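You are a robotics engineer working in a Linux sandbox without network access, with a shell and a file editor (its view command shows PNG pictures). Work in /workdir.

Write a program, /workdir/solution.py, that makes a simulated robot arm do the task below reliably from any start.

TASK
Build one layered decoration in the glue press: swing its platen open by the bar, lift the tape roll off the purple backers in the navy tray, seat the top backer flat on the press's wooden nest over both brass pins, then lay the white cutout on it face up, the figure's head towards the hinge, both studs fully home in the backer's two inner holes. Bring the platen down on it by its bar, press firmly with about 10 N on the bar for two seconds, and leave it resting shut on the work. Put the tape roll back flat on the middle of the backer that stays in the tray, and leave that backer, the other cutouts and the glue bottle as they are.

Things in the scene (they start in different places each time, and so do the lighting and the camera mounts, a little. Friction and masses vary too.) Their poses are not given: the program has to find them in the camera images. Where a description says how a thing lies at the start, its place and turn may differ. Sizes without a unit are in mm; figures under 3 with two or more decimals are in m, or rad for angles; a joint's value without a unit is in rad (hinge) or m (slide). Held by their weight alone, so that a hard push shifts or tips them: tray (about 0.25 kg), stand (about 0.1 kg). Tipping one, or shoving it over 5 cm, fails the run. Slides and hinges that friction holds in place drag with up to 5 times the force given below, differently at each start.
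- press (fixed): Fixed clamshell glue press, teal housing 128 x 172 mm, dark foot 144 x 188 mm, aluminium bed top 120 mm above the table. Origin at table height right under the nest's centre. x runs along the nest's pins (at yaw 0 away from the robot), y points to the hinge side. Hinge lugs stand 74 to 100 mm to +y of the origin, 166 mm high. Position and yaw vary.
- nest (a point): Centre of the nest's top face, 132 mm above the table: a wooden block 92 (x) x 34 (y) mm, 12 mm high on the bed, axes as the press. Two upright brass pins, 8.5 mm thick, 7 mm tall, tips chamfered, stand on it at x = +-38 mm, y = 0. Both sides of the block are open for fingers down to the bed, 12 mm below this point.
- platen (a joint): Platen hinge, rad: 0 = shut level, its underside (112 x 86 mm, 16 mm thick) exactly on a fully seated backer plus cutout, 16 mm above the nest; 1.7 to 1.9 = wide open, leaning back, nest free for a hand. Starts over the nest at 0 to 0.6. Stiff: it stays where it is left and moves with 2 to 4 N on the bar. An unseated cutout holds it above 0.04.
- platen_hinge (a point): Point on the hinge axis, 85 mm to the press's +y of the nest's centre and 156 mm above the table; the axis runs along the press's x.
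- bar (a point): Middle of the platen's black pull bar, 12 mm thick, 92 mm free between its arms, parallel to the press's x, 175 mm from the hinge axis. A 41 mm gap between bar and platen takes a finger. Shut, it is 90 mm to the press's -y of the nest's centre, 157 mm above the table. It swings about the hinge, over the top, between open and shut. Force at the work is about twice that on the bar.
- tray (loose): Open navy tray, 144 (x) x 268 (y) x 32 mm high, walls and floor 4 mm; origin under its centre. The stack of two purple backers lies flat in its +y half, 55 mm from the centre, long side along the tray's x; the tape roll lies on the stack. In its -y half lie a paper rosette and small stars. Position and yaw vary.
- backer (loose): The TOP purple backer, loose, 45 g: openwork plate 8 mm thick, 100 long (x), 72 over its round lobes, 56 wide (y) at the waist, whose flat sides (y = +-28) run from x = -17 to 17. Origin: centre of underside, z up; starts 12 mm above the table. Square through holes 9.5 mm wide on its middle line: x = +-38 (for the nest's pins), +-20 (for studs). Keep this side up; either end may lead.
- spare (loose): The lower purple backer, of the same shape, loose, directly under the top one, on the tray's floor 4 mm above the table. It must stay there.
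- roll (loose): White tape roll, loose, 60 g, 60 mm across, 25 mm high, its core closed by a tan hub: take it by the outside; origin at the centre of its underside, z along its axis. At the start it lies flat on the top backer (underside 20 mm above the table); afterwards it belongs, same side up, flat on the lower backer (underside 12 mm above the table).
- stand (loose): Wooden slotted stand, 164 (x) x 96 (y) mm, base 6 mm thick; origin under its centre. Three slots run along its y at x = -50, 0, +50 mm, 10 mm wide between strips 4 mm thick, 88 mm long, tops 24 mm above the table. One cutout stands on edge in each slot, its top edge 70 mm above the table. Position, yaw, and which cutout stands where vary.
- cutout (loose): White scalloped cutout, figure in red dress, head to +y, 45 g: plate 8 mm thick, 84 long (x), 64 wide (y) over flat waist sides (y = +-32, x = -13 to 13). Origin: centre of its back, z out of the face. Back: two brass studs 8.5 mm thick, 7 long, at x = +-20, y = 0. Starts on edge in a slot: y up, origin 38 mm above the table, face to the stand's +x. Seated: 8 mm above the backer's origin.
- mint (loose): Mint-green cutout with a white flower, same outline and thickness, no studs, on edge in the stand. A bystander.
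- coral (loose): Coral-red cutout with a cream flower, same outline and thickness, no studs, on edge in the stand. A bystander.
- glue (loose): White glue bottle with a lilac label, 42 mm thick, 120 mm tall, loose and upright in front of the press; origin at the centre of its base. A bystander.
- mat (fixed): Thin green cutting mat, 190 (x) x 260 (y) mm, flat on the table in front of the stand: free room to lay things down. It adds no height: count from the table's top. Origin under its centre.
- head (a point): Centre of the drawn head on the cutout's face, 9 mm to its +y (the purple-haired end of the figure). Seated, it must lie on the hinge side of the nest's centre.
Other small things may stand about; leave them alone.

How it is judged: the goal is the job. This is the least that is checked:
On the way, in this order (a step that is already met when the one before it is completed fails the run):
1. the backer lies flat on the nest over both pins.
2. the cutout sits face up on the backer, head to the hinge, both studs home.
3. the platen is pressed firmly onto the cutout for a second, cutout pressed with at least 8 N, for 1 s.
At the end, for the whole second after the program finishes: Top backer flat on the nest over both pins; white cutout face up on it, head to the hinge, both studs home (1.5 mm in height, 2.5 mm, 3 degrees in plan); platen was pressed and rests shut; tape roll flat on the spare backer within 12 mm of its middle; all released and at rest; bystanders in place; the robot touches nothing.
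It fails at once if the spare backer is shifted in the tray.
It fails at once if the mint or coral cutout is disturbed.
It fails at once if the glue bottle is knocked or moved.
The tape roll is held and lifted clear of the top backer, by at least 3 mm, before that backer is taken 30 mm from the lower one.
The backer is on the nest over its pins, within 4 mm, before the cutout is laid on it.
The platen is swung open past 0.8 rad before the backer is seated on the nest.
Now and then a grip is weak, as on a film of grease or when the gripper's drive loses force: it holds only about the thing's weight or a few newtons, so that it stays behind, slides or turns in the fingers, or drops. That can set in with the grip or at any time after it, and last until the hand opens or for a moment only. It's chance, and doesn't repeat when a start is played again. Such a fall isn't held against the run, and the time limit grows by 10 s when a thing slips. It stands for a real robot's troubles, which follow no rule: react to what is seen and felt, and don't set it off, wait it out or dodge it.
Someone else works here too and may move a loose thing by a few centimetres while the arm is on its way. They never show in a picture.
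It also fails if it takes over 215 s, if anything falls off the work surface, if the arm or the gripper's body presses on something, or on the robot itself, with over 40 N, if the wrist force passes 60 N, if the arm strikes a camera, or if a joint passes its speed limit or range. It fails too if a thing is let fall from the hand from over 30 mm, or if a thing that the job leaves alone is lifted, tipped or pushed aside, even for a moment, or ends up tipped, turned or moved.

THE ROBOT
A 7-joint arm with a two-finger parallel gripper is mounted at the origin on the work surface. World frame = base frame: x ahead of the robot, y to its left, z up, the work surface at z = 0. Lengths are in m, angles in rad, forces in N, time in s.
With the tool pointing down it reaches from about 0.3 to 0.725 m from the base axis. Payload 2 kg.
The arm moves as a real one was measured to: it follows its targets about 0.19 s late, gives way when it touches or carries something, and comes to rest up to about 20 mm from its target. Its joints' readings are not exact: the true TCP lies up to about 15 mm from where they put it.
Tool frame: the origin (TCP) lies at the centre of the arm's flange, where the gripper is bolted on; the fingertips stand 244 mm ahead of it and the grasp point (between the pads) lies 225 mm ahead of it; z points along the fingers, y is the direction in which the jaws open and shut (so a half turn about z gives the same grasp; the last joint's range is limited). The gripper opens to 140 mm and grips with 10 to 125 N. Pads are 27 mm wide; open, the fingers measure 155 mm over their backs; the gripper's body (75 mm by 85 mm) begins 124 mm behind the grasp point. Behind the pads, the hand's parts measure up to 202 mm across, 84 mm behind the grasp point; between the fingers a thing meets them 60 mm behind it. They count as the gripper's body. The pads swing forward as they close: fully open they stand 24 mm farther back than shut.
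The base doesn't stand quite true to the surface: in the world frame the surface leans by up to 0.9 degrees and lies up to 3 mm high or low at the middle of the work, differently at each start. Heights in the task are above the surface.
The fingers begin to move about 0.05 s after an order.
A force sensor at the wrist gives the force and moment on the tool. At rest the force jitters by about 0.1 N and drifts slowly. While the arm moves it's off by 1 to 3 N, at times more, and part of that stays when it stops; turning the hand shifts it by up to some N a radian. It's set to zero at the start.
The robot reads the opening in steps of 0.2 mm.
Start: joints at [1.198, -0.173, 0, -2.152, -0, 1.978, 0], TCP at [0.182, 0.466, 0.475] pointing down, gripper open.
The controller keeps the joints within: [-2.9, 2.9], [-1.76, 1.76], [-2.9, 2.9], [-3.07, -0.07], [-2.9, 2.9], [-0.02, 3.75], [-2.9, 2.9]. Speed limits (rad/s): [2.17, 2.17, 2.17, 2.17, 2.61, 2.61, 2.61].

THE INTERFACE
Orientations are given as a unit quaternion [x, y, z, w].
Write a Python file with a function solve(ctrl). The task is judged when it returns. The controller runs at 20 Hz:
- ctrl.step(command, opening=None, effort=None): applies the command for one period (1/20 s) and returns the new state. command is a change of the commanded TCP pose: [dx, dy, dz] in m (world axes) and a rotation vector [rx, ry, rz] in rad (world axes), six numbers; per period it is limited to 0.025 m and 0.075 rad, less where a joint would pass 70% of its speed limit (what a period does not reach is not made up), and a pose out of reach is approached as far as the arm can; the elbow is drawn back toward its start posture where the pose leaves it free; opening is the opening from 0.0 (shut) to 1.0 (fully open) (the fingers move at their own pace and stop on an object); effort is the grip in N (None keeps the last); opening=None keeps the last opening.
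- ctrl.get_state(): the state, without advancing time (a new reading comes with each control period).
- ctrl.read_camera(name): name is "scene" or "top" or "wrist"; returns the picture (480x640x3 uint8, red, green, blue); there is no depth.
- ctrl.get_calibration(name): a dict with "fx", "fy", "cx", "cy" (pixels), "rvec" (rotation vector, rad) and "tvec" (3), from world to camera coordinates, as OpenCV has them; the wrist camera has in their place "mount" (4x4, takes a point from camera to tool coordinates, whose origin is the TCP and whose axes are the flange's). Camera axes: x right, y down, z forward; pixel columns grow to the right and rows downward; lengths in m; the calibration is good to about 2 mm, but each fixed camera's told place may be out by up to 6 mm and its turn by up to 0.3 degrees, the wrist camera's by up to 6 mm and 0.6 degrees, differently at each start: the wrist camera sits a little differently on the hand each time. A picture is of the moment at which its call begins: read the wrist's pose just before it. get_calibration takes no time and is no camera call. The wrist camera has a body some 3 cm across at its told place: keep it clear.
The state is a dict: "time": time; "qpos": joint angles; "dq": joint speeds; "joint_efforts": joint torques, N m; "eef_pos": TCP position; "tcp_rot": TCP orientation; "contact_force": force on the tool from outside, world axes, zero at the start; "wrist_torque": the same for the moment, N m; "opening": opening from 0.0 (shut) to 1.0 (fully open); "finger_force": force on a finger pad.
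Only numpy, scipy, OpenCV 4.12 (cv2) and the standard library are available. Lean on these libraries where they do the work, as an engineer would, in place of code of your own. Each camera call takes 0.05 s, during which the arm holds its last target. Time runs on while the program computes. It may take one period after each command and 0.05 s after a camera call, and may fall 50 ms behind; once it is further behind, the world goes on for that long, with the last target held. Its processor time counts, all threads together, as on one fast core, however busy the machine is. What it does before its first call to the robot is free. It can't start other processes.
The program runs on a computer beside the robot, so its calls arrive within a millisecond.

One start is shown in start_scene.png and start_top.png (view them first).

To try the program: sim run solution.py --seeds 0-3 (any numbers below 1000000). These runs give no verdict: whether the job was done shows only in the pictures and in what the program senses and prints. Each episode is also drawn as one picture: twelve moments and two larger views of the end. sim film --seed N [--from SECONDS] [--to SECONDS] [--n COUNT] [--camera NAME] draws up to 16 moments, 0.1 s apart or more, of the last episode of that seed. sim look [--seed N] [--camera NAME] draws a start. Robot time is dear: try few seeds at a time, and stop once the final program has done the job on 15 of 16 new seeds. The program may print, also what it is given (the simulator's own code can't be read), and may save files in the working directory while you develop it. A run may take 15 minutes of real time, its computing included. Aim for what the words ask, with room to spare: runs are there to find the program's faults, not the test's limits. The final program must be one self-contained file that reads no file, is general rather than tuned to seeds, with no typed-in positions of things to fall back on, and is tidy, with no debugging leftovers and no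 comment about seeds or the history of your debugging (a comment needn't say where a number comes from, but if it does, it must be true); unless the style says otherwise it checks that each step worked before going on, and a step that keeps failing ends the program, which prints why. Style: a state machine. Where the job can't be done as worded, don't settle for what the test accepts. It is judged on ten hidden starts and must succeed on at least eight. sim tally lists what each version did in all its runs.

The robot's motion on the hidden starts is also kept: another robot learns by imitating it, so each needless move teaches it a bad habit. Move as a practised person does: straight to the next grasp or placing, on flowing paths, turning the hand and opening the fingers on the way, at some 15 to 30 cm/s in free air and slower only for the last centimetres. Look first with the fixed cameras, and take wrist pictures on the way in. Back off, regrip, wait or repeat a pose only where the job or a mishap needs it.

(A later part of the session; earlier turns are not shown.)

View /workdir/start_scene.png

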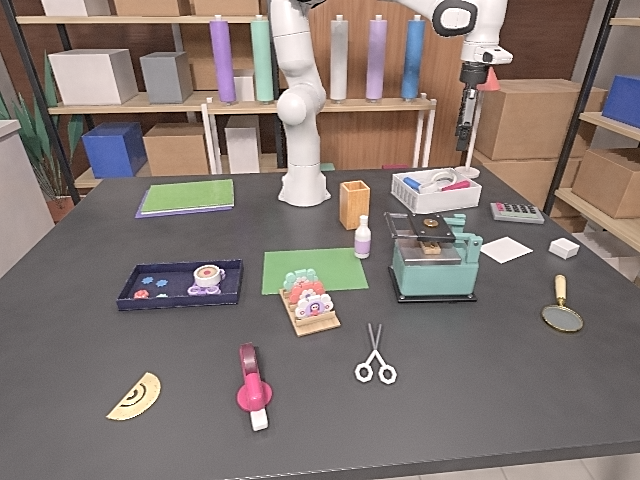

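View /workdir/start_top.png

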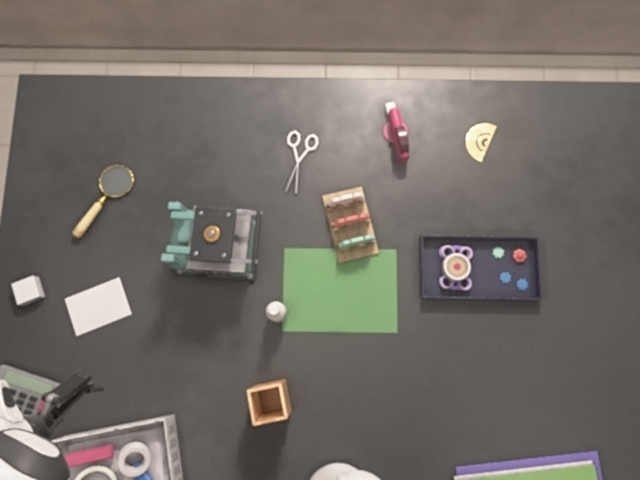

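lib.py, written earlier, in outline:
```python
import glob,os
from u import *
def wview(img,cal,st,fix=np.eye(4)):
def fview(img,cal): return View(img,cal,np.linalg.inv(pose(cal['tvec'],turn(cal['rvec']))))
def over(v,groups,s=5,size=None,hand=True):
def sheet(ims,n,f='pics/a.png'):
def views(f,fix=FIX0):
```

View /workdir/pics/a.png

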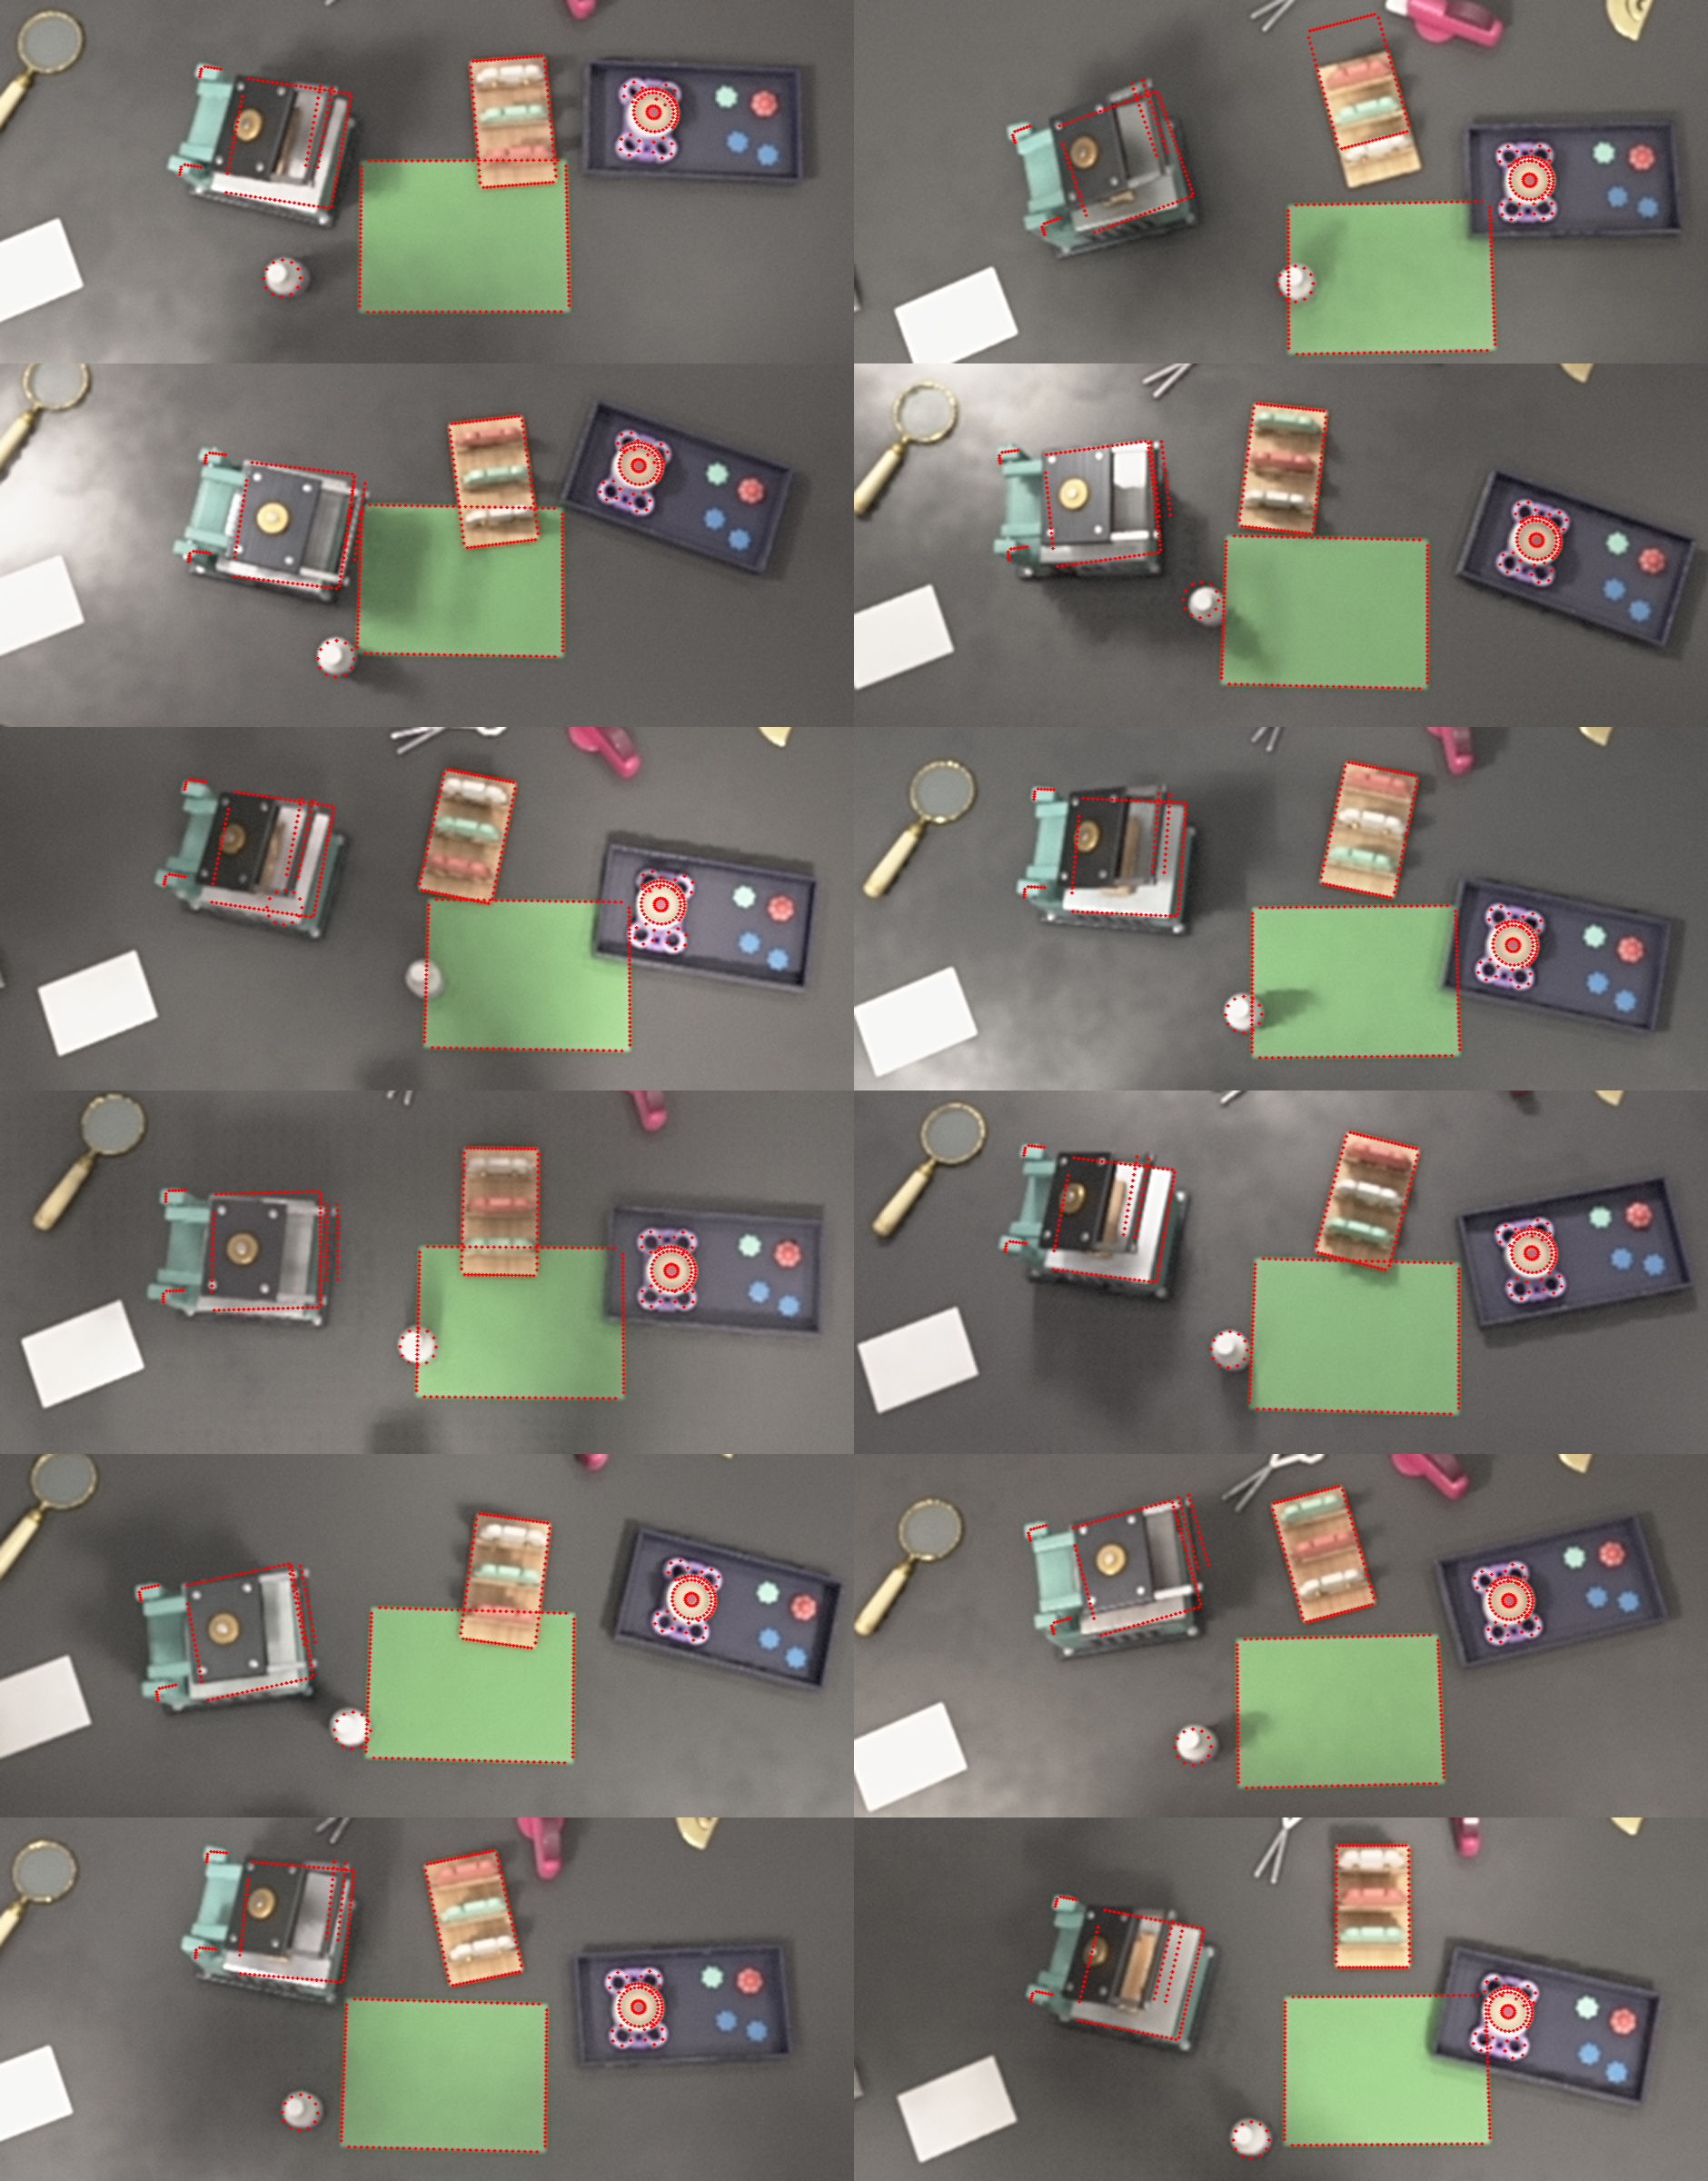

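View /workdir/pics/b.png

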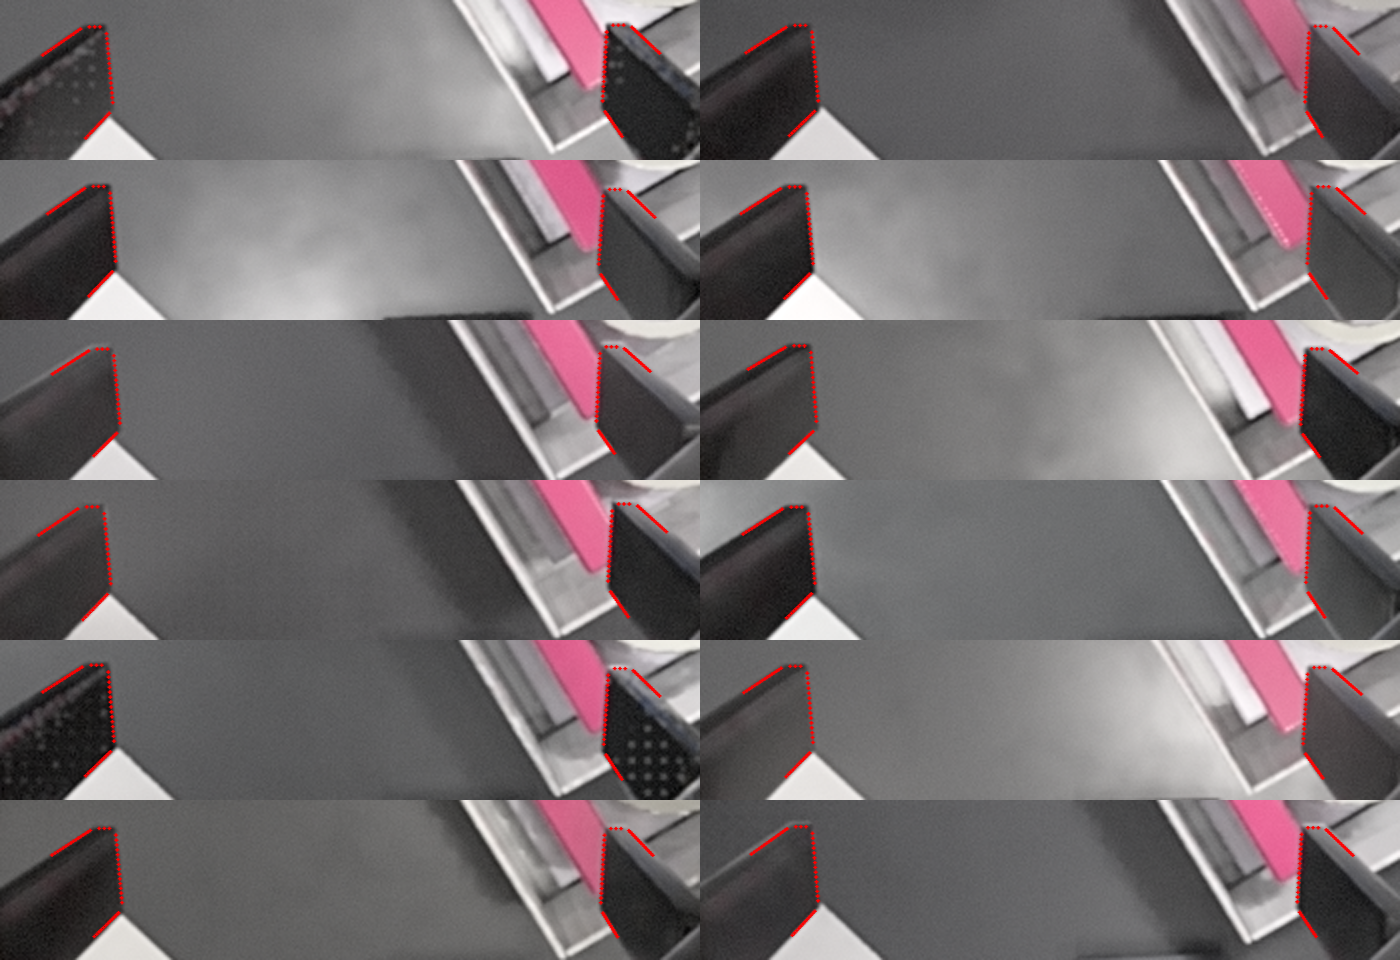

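```bash
cd /workdir; cat > t.py <<'E'
from lib import *
V=views('data/e2.pkl');V['p']=views('data/e1.pkl')['press'];V['m']=views('data/e1.pkl')['mov']
vs=[V[n] for n in ['bar0','bar1','p']];N=3
F0=flat_pose(.551,.2095,.141,-.265)@pose(rotation=turn((0,-.015,0)))
def fn(g,F,v):
    pf=platen_frame(F,g[0]/100)
    return [BED_EDGES.placed(F),LUG_TOPS.skyline(F,v),bar_edges(pf,v),arc((0,g[1],g[2]),g[3],0,345,24).placed(pf),join(line((g[4],-124,8),(g[4],-46,8),X,10),line((3,g[5],8),(44,g[5],8),Y,7),mirror=MIRROR_X).placed(pf),
      join(arc((g[6],g[7],9.5),4,0,320,9),arc((g[6],g[8],9.5),4,0,320,9),mirror=MIRROR_X).placed(pf),line((-25,g[9],g[10]),(25,g[9],g[10]),Y,10).placed(F)]
g0=np.array([42,-85,13,17,56,-42,43,-55,-113,100,-16.])
m=lambda x,v:fn(g0+x[6*N:]*1000,F0@pose(x[6*vs.index(v):][:3],turn(x[6*vs.index(v):][3:6])),v)
sig=([.004]*3+[.015]*3)*N
f=fit_edges(vs,m,np.zeros(6*N+len(g0)),sig+[.005]+[.002]*10,(10,8,6,4,3,2,2))
print(f.support,f.values[:18].reshape(3,6)*1000,g0+f.values[18:]*1000,f.spread[18:]*1000,sep='\n')
sheet([over(v,m(f.values,v),3,(300,220)) for v in vs],2)
E
python3 t.py
```

View /workdir/pics/a.png

```text
0.7681159420289855
[[ 2.8087  2.3551 -6.2016 -3.6918  9.7213  4.2815]
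 [ 1.494   5.6976 -6.4691  9.2957 13.5516  8.092 ]
 [ 2.8151 -0.6511 -1.3279 -7.5348  5.159   0.3806]]
[  43.3916  -84.1342   15.1989   16.6676   57.5452  -42.9702   43.2127  -54.0349 -111.6747   98.5134  -16.63  ]
[1.0891 0.7328 0.8628 0.2234 0.3057 0.3655 0.3401 0.542  0.4742 0.9322 1.8366]
```

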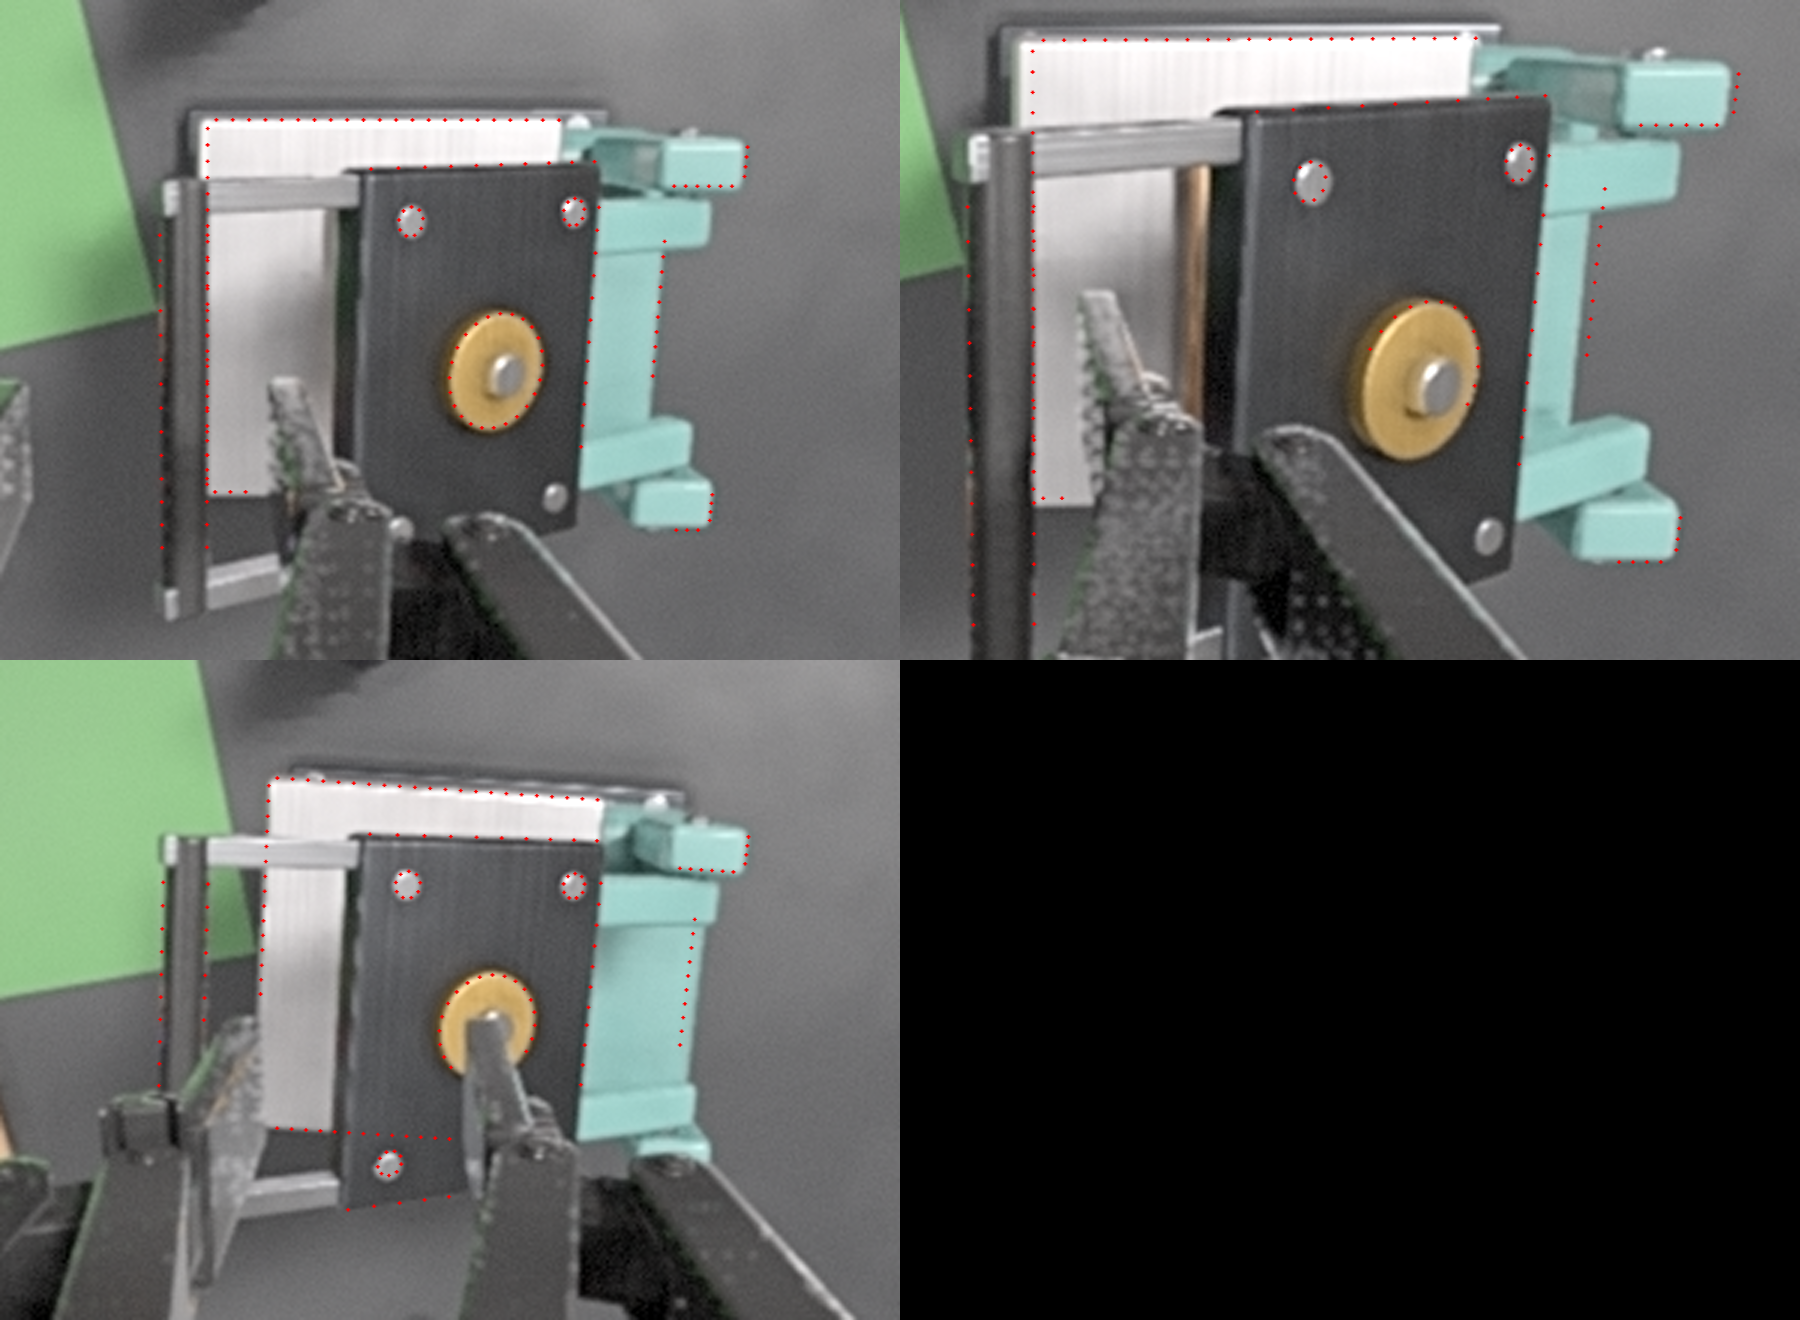

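```bash
cd /workdir; sed -i 's/return \[BED_EDGES.placed(F),LUG_TOPS.skyline(F,v)/return [line((-68,-63,-12),(-68,56,-12),-X,22).placed(F),LUG_TOPS.placed(F)/' t.py; python3 t.py
```

```text
0.8009367681498829
[[  2.8205   0.6977  -2.7858  -7.1375   4.4817   0.5791]
 [  1.6286   1.1501   0.0035 -21.2317  -3.3331   5.3569]
 [  2.9556   0.551   -2.2206  15.7558   2.4505  -0.3406]]
[  45.0838  -83.4727   13.4118   16.6878   57.4977  -43.4689   43.2567  -54.54   -112.478    99.2344  -17.7038]
[1.0303 0.6405 0.7184 0.1907 0.3135 0.3502 0.309  0.4958 0.406  0.9586 1.7136]
```

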